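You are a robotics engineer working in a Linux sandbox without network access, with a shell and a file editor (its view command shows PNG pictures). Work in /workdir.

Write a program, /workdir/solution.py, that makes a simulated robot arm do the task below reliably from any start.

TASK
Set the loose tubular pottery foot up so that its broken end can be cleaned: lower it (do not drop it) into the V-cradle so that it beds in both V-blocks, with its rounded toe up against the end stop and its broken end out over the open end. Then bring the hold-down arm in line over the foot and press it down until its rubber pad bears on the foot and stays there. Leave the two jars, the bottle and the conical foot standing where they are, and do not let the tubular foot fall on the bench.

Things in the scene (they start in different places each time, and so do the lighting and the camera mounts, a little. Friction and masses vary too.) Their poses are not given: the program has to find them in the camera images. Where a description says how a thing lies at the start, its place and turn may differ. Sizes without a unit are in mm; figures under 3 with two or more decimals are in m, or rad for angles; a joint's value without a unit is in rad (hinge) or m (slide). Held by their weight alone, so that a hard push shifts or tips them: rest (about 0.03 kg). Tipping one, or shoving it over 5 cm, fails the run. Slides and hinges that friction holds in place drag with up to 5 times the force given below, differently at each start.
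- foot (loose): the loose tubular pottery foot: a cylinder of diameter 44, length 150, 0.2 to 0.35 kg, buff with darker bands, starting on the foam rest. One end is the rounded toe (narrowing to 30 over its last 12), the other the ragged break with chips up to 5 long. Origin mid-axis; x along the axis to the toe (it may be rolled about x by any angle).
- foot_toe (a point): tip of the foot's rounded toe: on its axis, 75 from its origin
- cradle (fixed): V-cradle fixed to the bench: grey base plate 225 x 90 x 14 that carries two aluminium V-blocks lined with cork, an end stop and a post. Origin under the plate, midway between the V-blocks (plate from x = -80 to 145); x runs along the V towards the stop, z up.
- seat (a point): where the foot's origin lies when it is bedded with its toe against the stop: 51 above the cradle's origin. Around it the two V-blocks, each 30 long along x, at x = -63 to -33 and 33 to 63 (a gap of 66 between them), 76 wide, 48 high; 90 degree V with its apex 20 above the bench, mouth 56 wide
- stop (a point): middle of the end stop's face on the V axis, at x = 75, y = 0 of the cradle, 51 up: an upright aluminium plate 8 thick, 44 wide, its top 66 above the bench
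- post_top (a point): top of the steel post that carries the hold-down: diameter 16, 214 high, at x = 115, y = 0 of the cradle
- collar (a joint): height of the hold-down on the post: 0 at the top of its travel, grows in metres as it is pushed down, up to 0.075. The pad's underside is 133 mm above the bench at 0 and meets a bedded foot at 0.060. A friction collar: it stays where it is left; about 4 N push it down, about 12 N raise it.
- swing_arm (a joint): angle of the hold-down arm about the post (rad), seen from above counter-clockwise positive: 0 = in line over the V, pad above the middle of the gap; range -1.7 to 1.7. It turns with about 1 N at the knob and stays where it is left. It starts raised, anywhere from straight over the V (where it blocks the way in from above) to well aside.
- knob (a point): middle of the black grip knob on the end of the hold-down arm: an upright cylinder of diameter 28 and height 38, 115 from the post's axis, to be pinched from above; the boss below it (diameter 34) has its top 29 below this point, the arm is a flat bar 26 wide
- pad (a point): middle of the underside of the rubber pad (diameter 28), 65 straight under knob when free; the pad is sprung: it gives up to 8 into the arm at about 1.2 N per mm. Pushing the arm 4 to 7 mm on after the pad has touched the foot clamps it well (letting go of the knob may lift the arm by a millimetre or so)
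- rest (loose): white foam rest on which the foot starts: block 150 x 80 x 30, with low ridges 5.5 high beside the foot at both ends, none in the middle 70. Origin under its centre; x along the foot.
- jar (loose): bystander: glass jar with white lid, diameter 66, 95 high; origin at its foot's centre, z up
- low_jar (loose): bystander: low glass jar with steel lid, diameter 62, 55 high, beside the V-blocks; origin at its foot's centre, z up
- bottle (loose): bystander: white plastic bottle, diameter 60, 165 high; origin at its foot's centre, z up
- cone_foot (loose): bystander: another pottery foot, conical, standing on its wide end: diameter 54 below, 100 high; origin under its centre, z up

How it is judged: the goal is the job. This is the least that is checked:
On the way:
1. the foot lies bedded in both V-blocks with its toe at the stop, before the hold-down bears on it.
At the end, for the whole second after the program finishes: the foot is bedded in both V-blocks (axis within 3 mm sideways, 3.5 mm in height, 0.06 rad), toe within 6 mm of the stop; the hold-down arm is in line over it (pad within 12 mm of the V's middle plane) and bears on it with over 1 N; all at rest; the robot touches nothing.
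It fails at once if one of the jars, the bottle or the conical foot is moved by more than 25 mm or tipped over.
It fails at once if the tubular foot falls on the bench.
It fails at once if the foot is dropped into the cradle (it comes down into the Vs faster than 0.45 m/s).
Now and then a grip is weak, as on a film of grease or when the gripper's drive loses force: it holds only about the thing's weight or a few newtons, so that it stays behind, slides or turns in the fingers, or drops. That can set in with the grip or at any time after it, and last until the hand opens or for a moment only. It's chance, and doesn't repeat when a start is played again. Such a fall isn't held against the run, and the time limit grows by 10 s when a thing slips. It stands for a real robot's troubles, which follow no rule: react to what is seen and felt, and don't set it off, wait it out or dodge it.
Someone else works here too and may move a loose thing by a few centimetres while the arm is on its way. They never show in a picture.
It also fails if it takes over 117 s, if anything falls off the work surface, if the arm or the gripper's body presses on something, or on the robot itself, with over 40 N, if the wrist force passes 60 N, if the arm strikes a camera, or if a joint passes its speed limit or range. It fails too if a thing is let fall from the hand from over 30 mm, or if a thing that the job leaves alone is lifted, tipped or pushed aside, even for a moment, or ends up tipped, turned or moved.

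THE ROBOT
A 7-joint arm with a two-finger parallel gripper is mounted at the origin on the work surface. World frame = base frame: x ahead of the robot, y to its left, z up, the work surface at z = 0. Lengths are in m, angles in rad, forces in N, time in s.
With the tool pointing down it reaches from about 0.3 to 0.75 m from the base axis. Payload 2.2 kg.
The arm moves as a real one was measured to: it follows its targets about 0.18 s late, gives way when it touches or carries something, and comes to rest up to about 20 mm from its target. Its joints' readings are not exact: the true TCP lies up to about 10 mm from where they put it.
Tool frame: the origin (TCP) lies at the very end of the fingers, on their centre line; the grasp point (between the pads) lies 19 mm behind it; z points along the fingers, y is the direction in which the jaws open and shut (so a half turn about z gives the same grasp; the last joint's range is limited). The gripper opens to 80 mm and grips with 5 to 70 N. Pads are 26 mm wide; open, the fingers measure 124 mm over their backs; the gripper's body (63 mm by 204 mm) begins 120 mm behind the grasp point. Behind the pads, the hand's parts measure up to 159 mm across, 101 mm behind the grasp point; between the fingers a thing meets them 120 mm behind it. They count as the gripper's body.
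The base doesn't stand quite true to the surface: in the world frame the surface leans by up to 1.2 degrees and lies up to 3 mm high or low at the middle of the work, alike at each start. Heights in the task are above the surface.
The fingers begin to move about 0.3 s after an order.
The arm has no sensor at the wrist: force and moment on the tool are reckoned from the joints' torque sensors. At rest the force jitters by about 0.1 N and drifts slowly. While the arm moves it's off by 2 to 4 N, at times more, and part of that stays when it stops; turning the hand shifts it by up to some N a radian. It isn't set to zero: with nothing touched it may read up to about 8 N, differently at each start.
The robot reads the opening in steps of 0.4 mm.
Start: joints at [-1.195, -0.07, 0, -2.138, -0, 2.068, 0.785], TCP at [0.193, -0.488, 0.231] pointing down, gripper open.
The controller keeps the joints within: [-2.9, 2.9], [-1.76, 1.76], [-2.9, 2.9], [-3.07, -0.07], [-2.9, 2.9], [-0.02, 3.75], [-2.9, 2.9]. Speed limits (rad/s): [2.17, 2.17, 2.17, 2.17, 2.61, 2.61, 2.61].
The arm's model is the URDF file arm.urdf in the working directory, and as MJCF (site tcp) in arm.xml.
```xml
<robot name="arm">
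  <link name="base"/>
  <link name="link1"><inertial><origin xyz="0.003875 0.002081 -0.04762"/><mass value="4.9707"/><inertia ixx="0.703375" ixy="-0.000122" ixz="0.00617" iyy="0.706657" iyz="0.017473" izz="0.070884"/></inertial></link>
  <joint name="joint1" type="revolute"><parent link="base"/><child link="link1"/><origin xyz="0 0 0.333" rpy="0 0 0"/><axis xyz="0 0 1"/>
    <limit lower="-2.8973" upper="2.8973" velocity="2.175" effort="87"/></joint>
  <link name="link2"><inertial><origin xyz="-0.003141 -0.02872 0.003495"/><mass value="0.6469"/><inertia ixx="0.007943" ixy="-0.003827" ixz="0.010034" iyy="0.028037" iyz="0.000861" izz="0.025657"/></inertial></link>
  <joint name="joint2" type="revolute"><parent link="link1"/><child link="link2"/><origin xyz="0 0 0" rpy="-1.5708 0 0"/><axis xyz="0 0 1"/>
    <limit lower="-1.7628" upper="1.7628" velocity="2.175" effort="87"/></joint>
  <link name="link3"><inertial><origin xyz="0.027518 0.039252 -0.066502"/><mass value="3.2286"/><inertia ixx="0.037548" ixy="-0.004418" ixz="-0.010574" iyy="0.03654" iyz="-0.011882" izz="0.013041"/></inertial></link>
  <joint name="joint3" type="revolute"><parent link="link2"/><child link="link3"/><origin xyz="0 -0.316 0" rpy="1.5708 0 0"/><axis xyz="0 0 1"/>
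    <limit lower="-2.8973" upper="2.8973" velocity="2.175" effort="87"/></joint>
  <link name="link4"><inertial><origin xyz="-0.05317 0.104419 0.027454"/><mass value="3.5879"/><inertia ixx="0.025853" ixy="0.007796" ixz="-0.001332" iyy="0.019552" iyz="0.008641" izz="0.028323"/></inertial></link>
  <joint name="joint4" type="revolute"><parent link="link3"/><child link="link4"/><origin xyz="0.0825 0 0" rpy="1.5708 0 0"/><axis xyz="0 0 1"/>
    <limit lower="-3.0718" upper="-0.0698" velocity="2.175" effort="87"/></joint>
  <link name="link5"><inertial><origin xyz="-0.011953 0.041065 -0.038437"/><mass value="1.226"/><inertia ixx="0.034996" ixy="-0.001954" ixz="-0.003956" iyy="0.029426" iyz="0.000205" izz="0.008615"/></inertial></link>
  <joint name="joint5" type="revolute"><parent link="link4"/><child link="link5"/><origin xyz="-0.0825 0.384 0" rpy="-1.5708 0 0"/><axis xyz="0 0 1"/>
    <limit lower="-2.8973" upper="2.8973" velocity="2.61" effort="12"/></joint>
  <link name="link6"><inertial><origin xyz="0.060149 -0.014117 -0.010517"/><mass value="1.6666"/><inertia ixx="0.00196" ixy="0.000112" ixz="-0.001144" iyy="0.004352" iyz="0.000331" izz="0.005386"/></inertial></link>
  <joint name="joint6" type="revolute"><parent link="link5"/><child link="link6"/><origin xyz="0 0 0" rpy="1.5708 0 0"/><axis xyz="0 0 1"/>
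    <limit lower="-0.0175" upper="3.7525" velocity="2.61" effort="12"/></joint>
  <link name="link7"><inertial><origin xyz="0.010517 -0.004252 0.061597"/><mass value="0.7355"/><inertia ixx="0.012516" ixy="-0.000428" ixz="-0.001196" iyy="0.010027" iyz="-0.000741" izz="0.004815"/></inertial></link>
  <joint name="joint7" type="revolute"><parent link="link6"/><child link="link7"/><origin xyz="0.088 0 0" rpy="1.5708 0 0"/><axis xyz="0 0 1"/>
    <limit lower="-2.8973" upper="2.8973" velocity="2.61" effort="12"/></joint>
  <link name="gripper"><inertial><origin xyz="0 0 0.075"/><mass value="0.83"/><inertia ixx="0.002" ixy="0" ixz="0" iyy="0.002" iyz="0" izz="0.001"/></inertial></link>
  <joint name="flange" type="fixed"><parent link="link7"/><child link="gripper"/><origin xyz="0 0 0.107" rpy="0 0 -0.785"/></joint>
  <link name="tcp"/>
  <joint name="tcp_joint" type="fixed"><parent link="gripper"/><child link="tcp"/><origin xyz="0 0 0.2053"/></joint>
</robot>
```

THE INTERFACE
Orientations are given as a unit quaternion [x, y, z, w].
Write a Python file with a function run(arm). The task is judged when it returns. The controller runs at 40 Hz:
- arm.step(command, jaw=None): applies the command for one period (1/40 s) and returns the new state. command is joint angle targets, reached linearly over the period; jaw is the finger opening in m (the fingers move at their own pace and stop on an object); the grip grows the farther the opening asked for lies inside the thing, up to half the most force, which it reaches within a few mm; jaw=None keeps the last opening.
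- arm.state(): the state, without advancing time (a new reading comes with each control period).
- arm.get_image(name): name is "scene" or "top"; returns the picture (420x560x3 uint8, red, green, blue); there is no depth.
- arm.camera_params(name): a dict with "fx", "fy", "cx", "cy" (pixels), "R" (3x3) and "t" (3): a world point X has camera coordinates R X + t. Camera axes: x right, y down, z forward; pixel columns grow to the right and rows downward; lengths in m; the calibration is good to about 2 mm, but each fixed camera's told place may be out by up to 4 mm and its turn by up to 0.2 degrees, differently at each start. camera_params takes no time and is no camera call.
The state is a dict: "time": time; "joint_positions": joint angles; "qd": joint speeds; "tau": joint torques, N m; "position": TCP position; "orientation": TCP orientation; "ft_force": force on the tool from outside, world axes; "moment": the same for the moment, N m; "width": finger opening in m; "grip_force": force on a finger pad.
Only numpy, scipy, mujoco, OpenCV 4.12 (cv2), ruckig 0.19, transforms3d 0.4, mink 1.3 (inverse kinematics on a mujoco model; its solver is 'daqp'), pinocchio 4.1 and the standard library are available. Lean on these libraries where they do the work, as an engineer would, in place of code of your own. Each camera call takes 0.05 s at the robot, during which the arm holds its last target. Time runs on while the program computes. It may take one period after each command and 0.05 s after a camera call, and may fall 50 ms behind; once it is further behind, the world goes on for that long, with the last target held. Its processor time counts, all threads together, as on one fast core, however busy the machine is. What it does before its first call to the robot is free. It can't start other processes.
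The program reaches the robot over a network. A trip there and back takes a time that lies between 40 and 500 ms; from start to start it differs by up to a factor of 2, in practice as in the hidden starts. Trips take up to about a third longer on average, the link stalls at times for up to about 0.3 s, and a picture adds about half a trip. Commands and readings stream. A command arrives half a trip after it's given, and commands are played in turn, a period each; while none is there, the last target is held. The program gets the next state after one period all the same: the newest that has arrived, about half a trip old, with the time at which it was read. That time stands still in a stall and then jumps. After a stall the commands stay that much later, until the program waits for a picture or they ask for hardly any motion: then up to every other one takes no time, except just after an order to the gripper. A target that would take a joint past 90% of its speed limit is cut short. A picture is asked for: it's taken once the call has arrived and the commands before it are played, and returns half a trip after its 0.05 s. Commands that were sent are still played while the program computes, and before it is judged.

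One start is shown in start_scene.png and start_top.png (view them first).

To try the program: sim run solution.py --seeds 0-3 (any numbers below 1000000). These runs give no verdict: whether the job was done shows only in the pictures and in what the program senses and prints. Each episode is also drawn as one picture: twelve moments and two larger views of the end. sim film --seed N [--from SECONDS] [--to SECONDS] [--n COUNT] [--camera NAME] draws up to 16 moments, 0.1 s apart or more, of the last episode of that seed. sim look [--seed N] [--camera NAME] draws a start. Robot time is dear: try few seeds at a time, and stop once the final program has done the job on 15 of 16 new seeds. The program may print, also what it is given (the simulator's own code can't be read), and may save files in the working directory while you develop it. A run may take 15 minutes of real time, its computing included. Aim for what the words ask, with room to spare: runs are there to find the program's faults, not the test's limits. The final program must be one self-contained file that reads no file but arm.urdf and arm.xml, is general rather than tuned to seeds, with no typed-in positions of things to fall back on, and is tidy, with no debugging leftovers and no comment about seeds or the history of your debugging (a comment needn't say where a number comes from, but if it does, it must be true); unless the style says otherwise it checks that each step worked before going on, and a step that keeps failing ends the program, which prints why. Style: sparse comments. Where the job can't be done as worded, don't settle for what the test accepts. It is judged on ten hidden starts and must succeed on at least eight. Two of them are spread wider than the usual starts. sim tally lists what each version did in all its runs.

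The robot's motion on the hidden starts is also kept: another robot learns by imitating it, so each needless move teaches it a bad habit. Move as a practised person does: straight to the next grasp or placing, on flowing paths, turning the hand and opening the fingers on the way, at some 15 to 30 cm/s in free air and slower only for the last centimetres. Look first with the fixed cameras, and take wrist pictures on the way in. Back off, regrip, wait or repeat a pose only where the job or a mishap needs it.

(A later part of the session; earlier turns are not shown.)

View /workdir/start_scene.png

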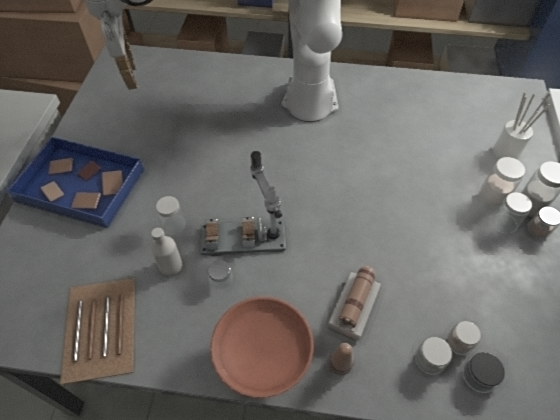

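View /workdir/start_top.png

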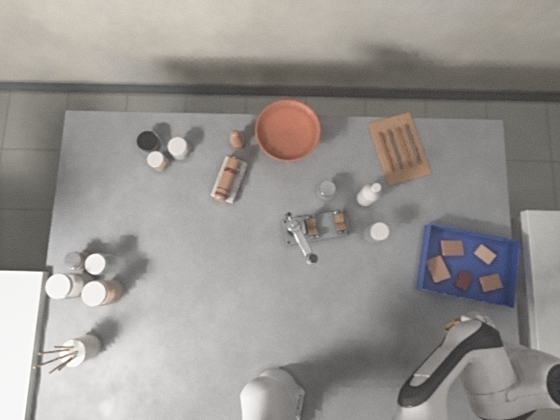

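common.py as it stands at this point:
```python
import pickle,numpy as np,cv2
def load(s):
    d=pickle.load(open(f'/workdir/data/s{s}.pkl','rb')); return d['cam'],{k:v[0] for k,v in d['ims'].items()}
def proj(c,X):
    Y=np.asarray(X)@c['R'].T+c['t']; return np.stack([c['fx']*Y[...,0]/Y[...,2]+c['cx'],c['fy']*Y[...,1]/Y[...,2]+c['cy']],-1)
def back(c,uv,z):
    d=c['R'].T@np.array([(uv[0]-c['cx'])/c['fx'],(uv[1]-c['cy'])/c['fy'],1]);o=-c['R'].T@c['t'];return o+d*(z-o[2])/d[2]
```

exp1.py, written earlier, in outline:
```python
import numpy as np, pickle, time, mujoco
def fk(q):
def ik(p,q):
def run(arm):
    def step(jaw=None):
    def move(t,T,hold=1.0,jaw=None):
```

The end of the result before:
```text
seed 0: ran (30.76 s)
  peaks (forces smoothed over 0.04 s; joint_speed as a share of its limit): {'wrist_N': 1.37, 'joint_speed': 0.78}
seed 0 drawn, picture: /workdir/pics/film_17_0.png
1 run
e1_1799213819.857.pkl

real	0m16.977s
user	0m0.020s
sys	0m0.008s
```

```bash
cd /workdir; cat >> common.py <<'E'
def plot(series,path,W=1600,H=200):
    rows=[];cols=[(0,0,220),(0,150,0),(220,0,0),(0,150,200),(200,0,200),(200,150,0),(0,0,0)]
    for name,t,Y in series:
        Y=np.asarray(Y,float).reshape(len(t),-1);im=np.full((H,W,3),255,np.uint8);lo,hi=np.nanmin(Y),np.nanmax(Y)+1e-9
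        t=np.asarray(t);X=(t-t[0])/(t[-1]-t[0])*(W-70)+60
        for s in range(int(t[0])+1,int(t[-1])+1):
            x=int((s-t[0])/(t[-1]-t[0])*(W-70)+60);cv2.line(im,(x,0),(x,H),(225,)*3);cv2.putText(im,str(s),(x,H-2),0,.35,(0,0,0))
        f=lambda v:H-12-(v-lo)/(hi-lo)*(H-24)
        for v in list(np.linspace(lo,hi,5))+([0] if lo<0<hi else []):
            cv2.line(im,(60,int(f(v))),(W,int(f(v))),(160,)*3 if v==0 else (225,)*3);cv2.putText(im,f'{v:.4g}',(0,int(f(v))+4),0,.38,(0,0,0))
        for k in range(Y.shape[1]): cv2.polylines(im,[np.int32(np.c_[X,f(Y[:,k])]*16)],False,cols[k%7],1,cv2.LINE_AA,4)
        cv2.putText(im,name,(70,14),0,.5,(0,0,0));rows.append(im)
    cv2.imwrite(path,np.vstack(rows))
E
python - <<'E'
from common import *
import glob
d=pickle.load(open(sorted(glob.glob('logs/e1*'))[-1],'rb'));L=d['log']
t=np.array([l[2]['time'] for l in L]);Q=np.array([l[0] for l in L]);P=np.array([l[1] for l in L]);g=lambda k:np.array([l[2][k] for l in L])
i=np.arange(len(L))/40
plot([('p',i,np.c_[P[:,:3],g('position')]),('err',i,np.clip((g('position')-P[:,:3])*1e3,-25,25)),('qerr',i,np.clip(g('joint_positions')-Q,-.04,.04)),('F',i,g('ft_force')),('M',i,g('moment')),('dt',i[1:],np.diff(t)),('w',i,g('width'))],'/tmp/a.png')
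for im,s,n in d['pics'][1:]: print(np.round((s['position']-P[n-1,:3])*1e3,1),np.round(s['joint_positions']-Q[n-1],4))
print(np.round(t[:60],3))
cv2.imwrite('/tmp/b.png',np.vstack([np.hstack([p[0][c] for p in d['pics'][1+3*k:4+3*k]]) for k in range(2) for c in ('top','scene')])[...,::-1])
E
```

View /tmp/a.png

View /tmp/b.png

```text
[-2.   2.4 -6.1] [-0.0025 -0.0161  0.0048 -0.0365  0.      0.0329  0.0216]
[-2.6  2.1 -6.5] [-0.0028 -0.0147  0.0047 -0.0381 -0.      0.0313  0.0215]
[ 2.1  1.3 -5.5] [-0.0011  0.0266  0.0036  0.0222 -0.     -0.0148 -0.019 ]
[-2.9  1.9 -6.7] [ 0.0008 -0.0116  0.004  -0.0349 -0.      0.0329  0.0232]
[ 1.8 -0.2 -5.2] [-0.0061  0.0276  0.004   0.0204  0.     -0.015  -0.0215]
[-1.8  3.5 -6.4] [ 0.0101  0.0321  0.      0.0174  0.0001 -0.0079  0.0266]
[0.717 0.717 0.742 0.767 0.792 0.817 0.875 0.9   0.917 0.942 0.967 0.992
 1.008 1.008 1.033 1.058 1.083 1.1   1.125 1.15  1.175 1.25  1.275 1.292
 1.317 1.342 1.367 1.4   1.425 1.45  1.467 1.475 1.5   1.525 1.55  1.567
 1.583 1.608 1.633 1.683 1.708 1.733 1.75  1.758 1.783 1.808 1.833 1.9
 1.925 1.933 1.933 1.958 1.983 2.008 2.033 2.058 2.083 2.108 2.158 2.183]
```

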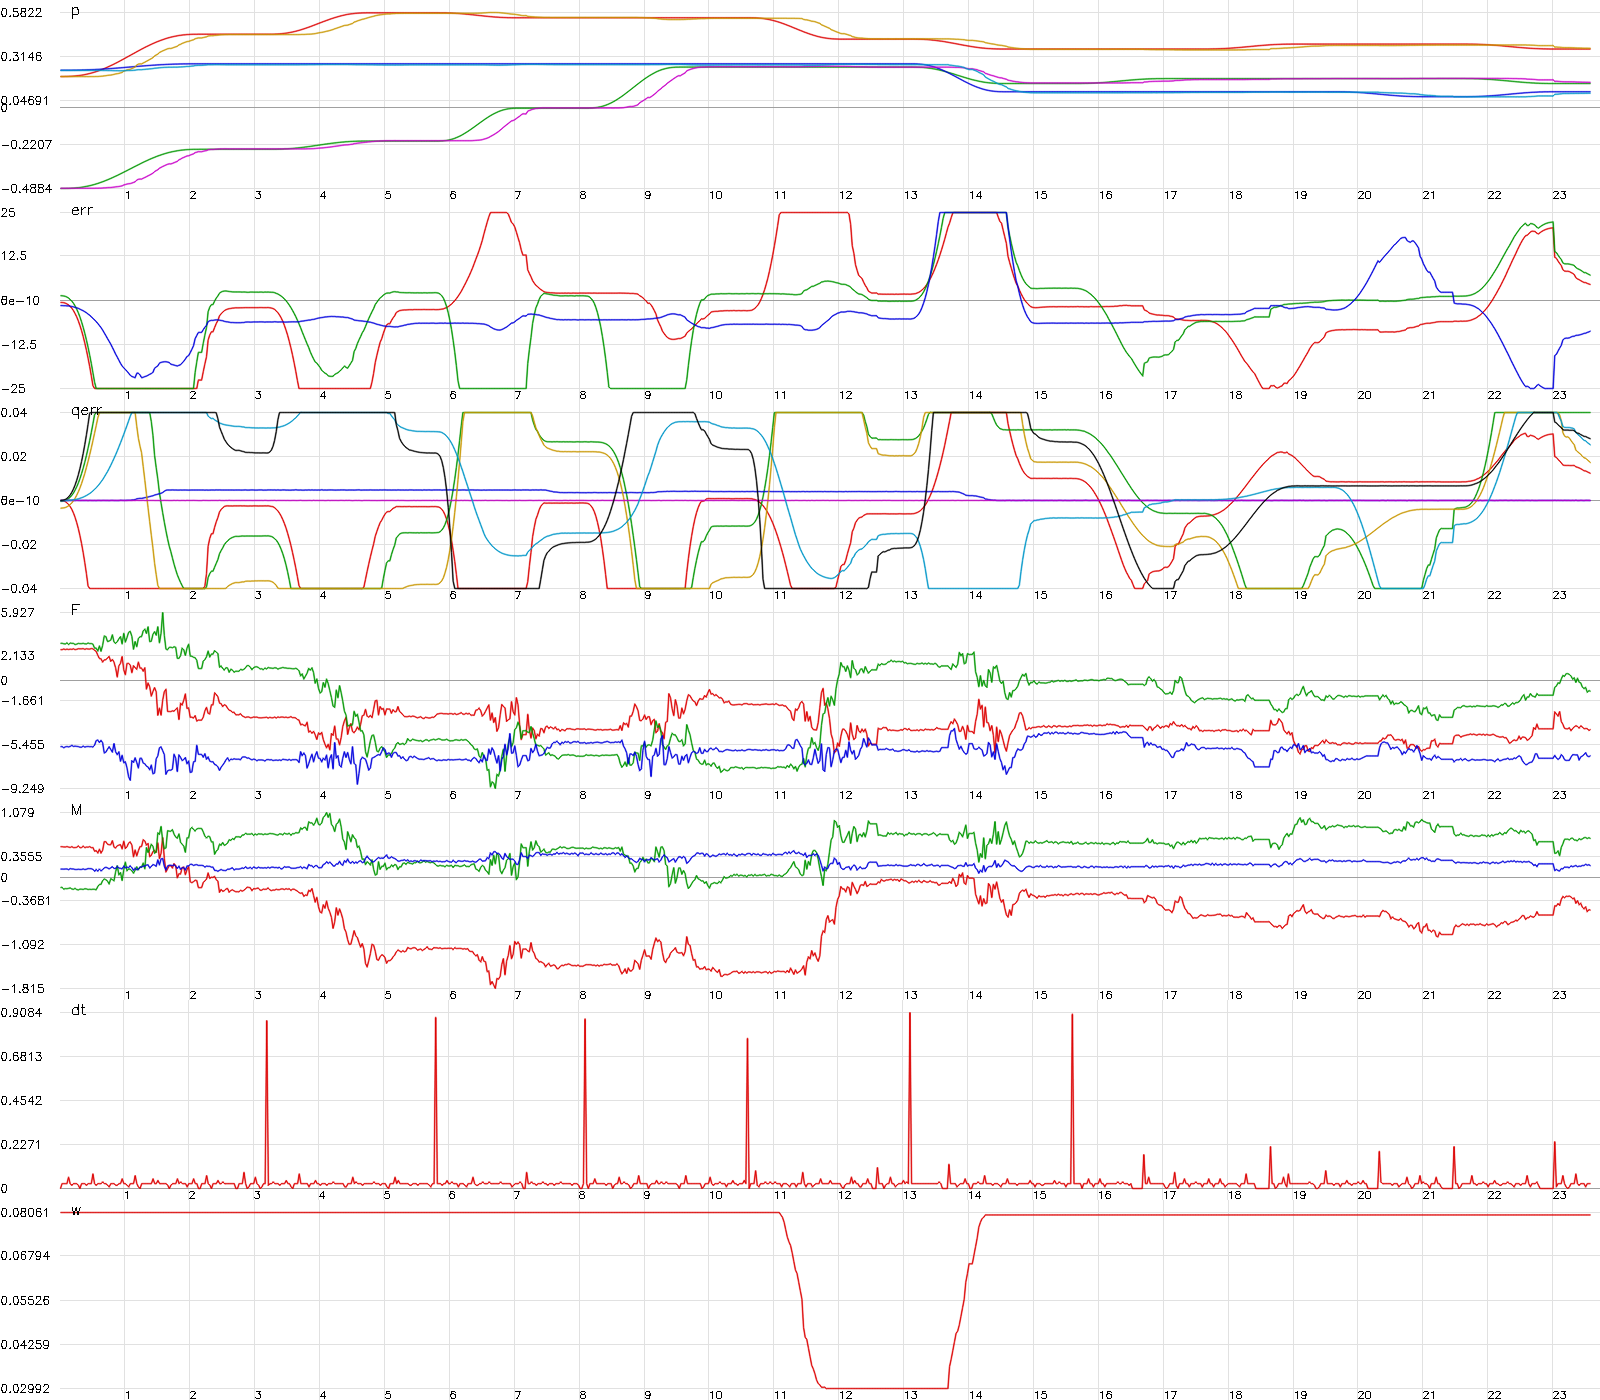

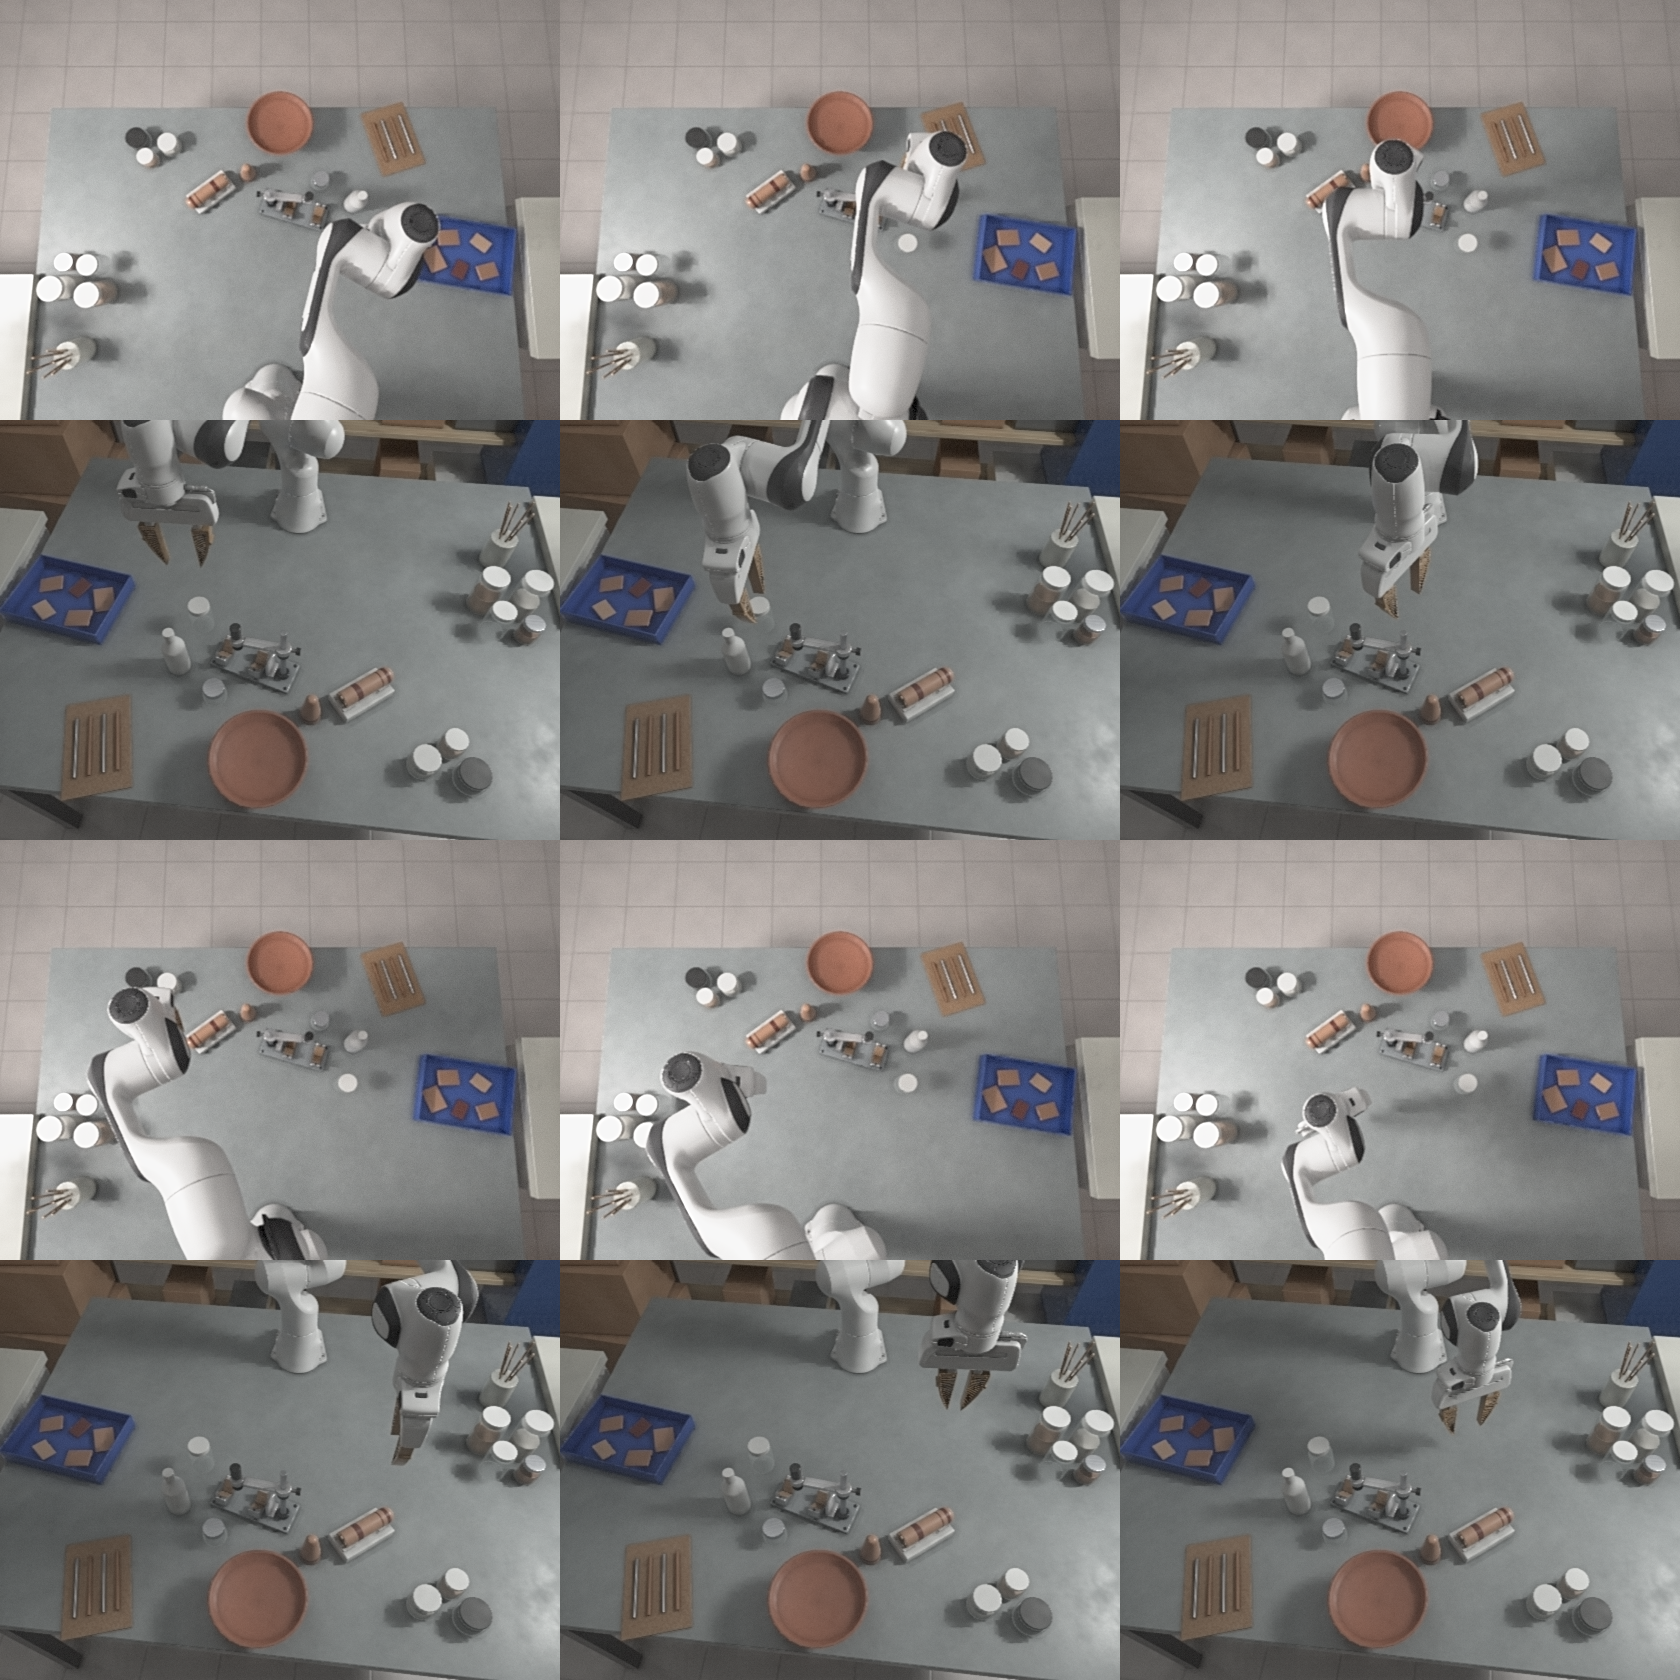

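```bash
cd /workdir; python - <<'E'
from common import *
from exp1 import fk,m,d as D
import glob,mujoco
d=pickle.load(open(sorted(glob.glob('logs/e1*'))[-1],'rb'));L=d['log'];cam=d['cam']
T=[]
for im,s,n in d['pics'][1:]:
    p,R,_=fk(s['joint_positions']);w=s['width']/2
    c=cam['scene'];ctr=proj(c,p-R[:,2]*.06);ctr=np.round(ctr);k=7
    crop=cv2.resize(cv2.getRectSubPix(im['scene'],(81,91),tuple(ctr)),None,fx=k,fy=k,interpolation=cv2.INTER_CUBIC)
    crop=np.clip(crop*1.5,0,255).astype(np.uint8)
    for sg in(1,-1):
        pts=np.array([[.013,sg*w,-.101],[.013,sg*w,0],[-.013,sg*w,0],[-.013,sg*w,-.101]])@R.T+p
        cv2.polylines(crop,[np.int32((proj(c,pts)-ctr+[40.5,45.5])*k)],False,(0,255,0))
    T.append(crop)
cv2.imwrite('/tmp/a.png',np.vstack([np.hstack(T[:3]),np.hstack(T[3:])])[...,::-1])
t=np.array([l[2]['time'] for l in L]);Q=np.array([l[0] for l in L]);g=lambda k:np.array([l[2][k] for l in L]);q=g('joint_positions');qd=g('qd')
i=np.arange(len(L))/40
Kq=np.diag([40,30,50,25,35,25,10]);Kx=np.diag([750,750,750,15,15,15])
for sh in [10]:
    tau=[];ex=[]
    for k in range(len(L)):
        J=fk(q[k])[2];D.qvel[:]=0;mujoco.mj_forward(m,D)
        tau.append((Kq+J.T@Kx@J)@(Q[max(k-sh,0)]-q[k]));ex.append(L[k][2]['tau']-D.qfrc_bias)
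tau=np.array(tau);ex=np.array(ex)
plot([(f'j{j+1}',i,np.c_[np.clip(tau[:,j],-4,4),np.clip(qd[:,j]*10,-4,4),ex[:,j]]) for j in range(7)],'/tmp/b.png')
E
```

View /tmp/a.png

View /tmp/b.png

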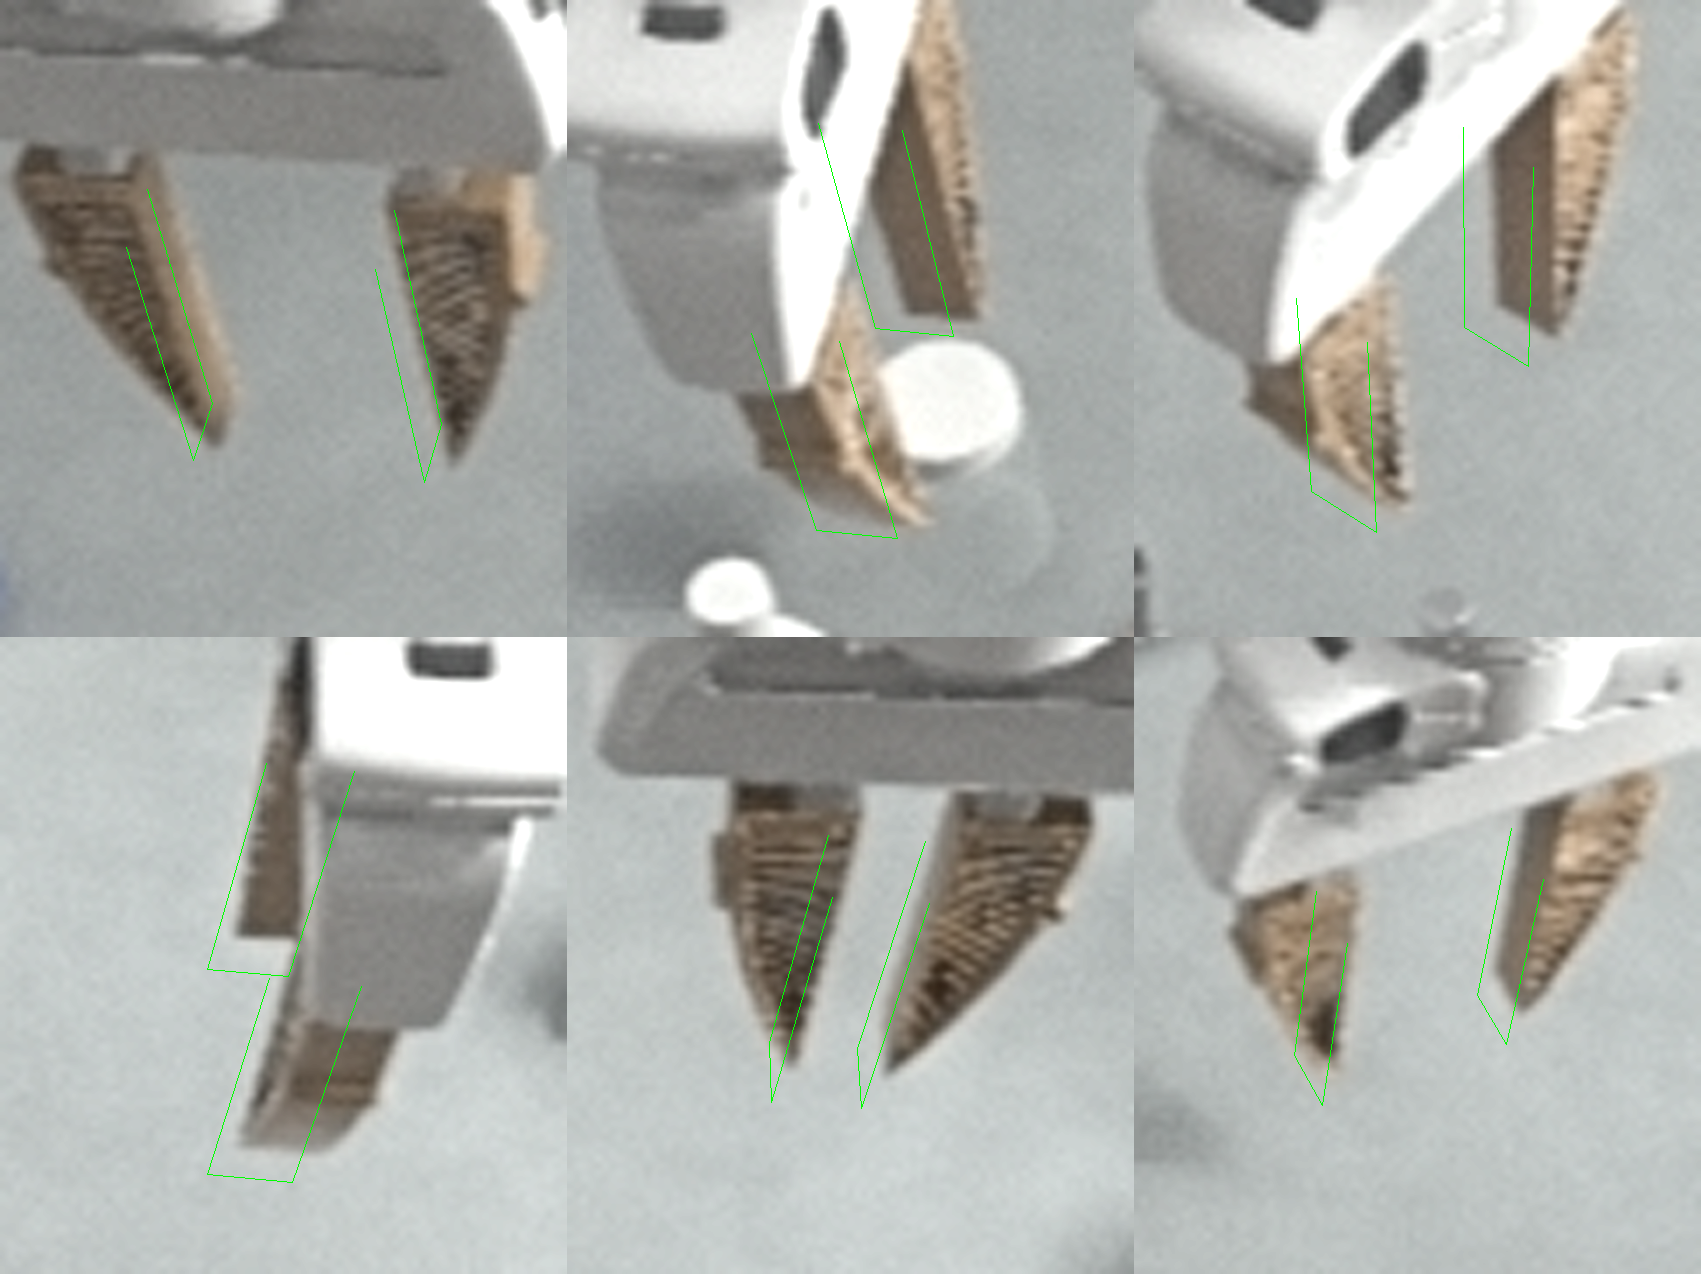

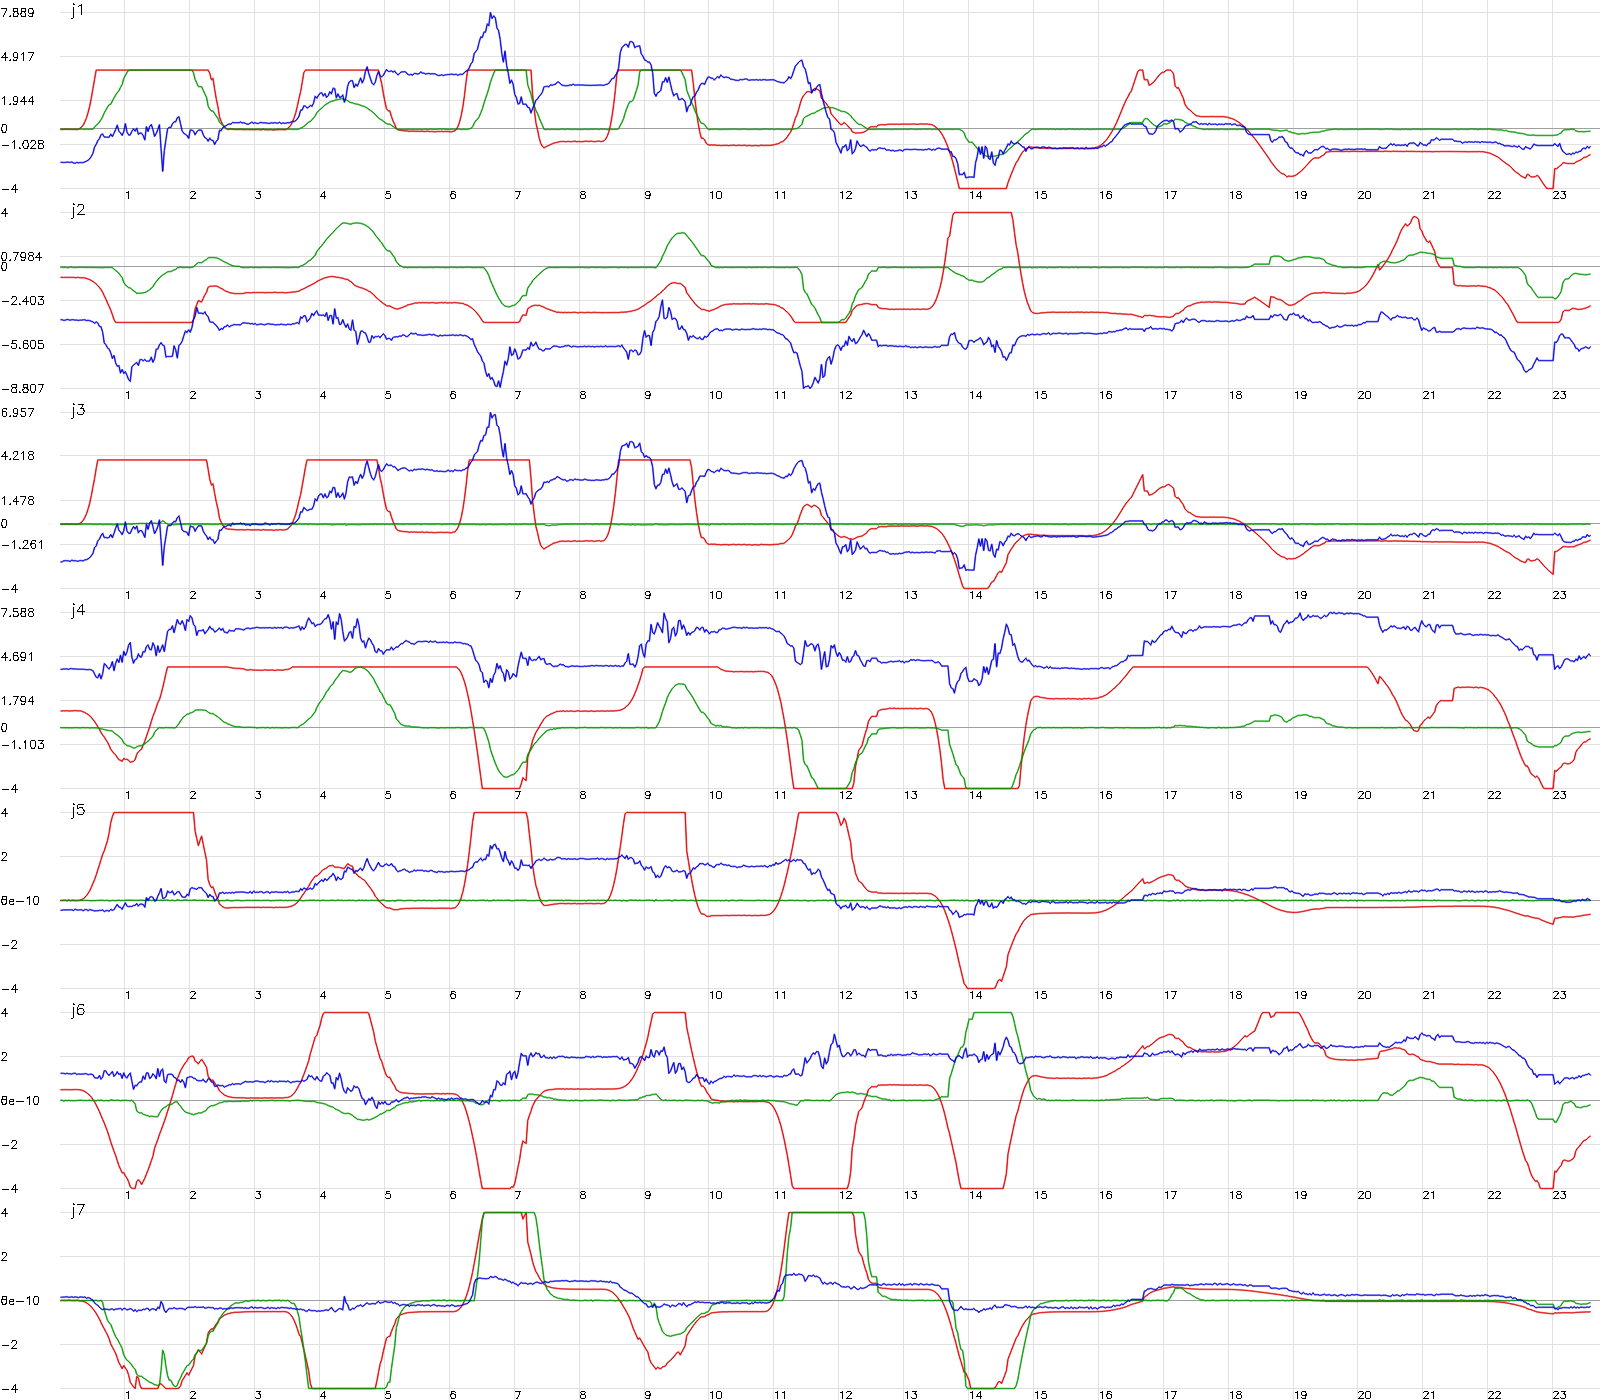

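```bash
cd /workdir; cat > ident.py <<'E'
from common import *
import glob,mujoco,sys
from scipy.optimize import least_squares
from multiprocessing import Pool
d=pickle.load(open(sorted(glob.glob('logs/e1*'))[-1],'rb'));L=d['log']
t=np.array([l[2]['time'] for l in L]);Q=np.array([l[0] for l in L]);q=np.array([l[2]['joint_positions'] for l in L])
cuts=[0]+[p[2] for p in d['pics'][1:]]+[len(L)-130]
m=mujoco.MjModel.from_xml_path('arm.xml');m.opt.timestep=.004;m.opt.integrator=3;m.opt.gravity[:]=0
m.dof_solimp[:,:2]=[.999,.9999];m.dof_solref[:,0]=.008
def roll(x):
    Kq=np.array([40,30,50,25,35,25,10])*x[0];Dq=np.array([4,6,5,5,3,2,1])*x[1];Kx=np.repeat([750*x[2],15*x[3]],3);Dx=np.repeat([37*x[4],2*x[5]],3)
    m.dof_frictionloss[:]=np.abs(x[6:13]);m.dof_damping[:]=Dq+x[14];out=[];J=np.zeros((6,7))
    for k,(a,b) in enumerate(zip(cuts,cuts[1:])):
        D=mujoco.MjData(m);D.qpos[:]=q[a];mujoco.mj_forward(m,D)
        tc=np.median(t[a:b]-np.arange(b-a)/40)+np.arange(b-a)/40+x[15+k]
        ts=np.arange(t[a],t[b-1]+.01,.004);C=np.stack([np.interp(ts,tc,Q[a:b,j]) for j in range(7)],1);R=[]
        for c in C:
            mujoco.mj_jacSite(m,D,J[:3],J[3:],0);e=c-D.qpos
            if FL: J2=J.copy();mujoco.mj_jac(m,D,J2[:3],J2[3:],D.xpos[8],8)
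            else: J2=J
            D.qfrc_applied[:]=Kq*e+J2.T@(Kx*(J2@e)-Dx*(J2@D.qvel))-J[2]*x[13]
            R.append(D.qpos.copy());mujoco.mj_step(m,D)
        R=np.array(R);out.append(np.stack([np.interp(t[a:b],ts,R[:,j]) for j in range(7)],1))
    return np.vstack(out)
def res(x): return ((roll(x)-q[:cuts[-1]])*[1,1,1,1,1,1,.3]).ravel()*1e3
FL=int(sys.argv[1])
x0=np.r_[np.ones(6),[1,1.2,1,1.3,.8,.5,.5],3,0,[.27]*7]
with Pool(4) as P:
    def jac(x):
        r=P.map(res,[x]+[x+np.eye(len(x))[i]*.01 for i in range(len(x))]);return (np.array(r[1:])-r[0]).T/.01
    print('init',res(x0).std())
    s=least_squares(res,x0,jac,loss='soft_l1',f_scale=2,max_nfev=15)
print(FL,np.round(s.x,2),np.median(np.abs(s.fun)),s.fun.std())
R=roll(s.x);n=cuts[-1];i=np.arange(n)/40
plot([(f'j{j+1}',i,np.c_[np.clip(R[:,j]-Q[:n,j],-.06,.06),np.clip(q[:n,j]-Q[:n,j],-.06,.06)]) for j in range(7)],f'/tmp/id{FL}.png')
E
export OMP_NUM_THREADS=1; time python ident.py 0; python ident.py 1
```

```text
init 12.562561251204876
0 [ 0.96  0.99  0.51  2.59  1.02  2.73  0.59  1.11  0.36  0.69  4.42  0.79
  0.71  3.48 -0.06  0.33  0.33  0.34  0.33  0.35  0.37  0.45] 0.6780335791992803 2.110254974382131
init 14.409301876644419
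1 [ 0.67  0.95  0.6   2.15  1.27  2.36  0.51  1.08  0.5   0.7   3.11  0.56
  0.65  3.66 -0.42  0.32  0.32  0.34  0.32  0.35  0.36  0.44] 0.4178851809524078 1.81358453665553

real	0m6.536s
user	0m19.601s
sys	0m0.145s
```

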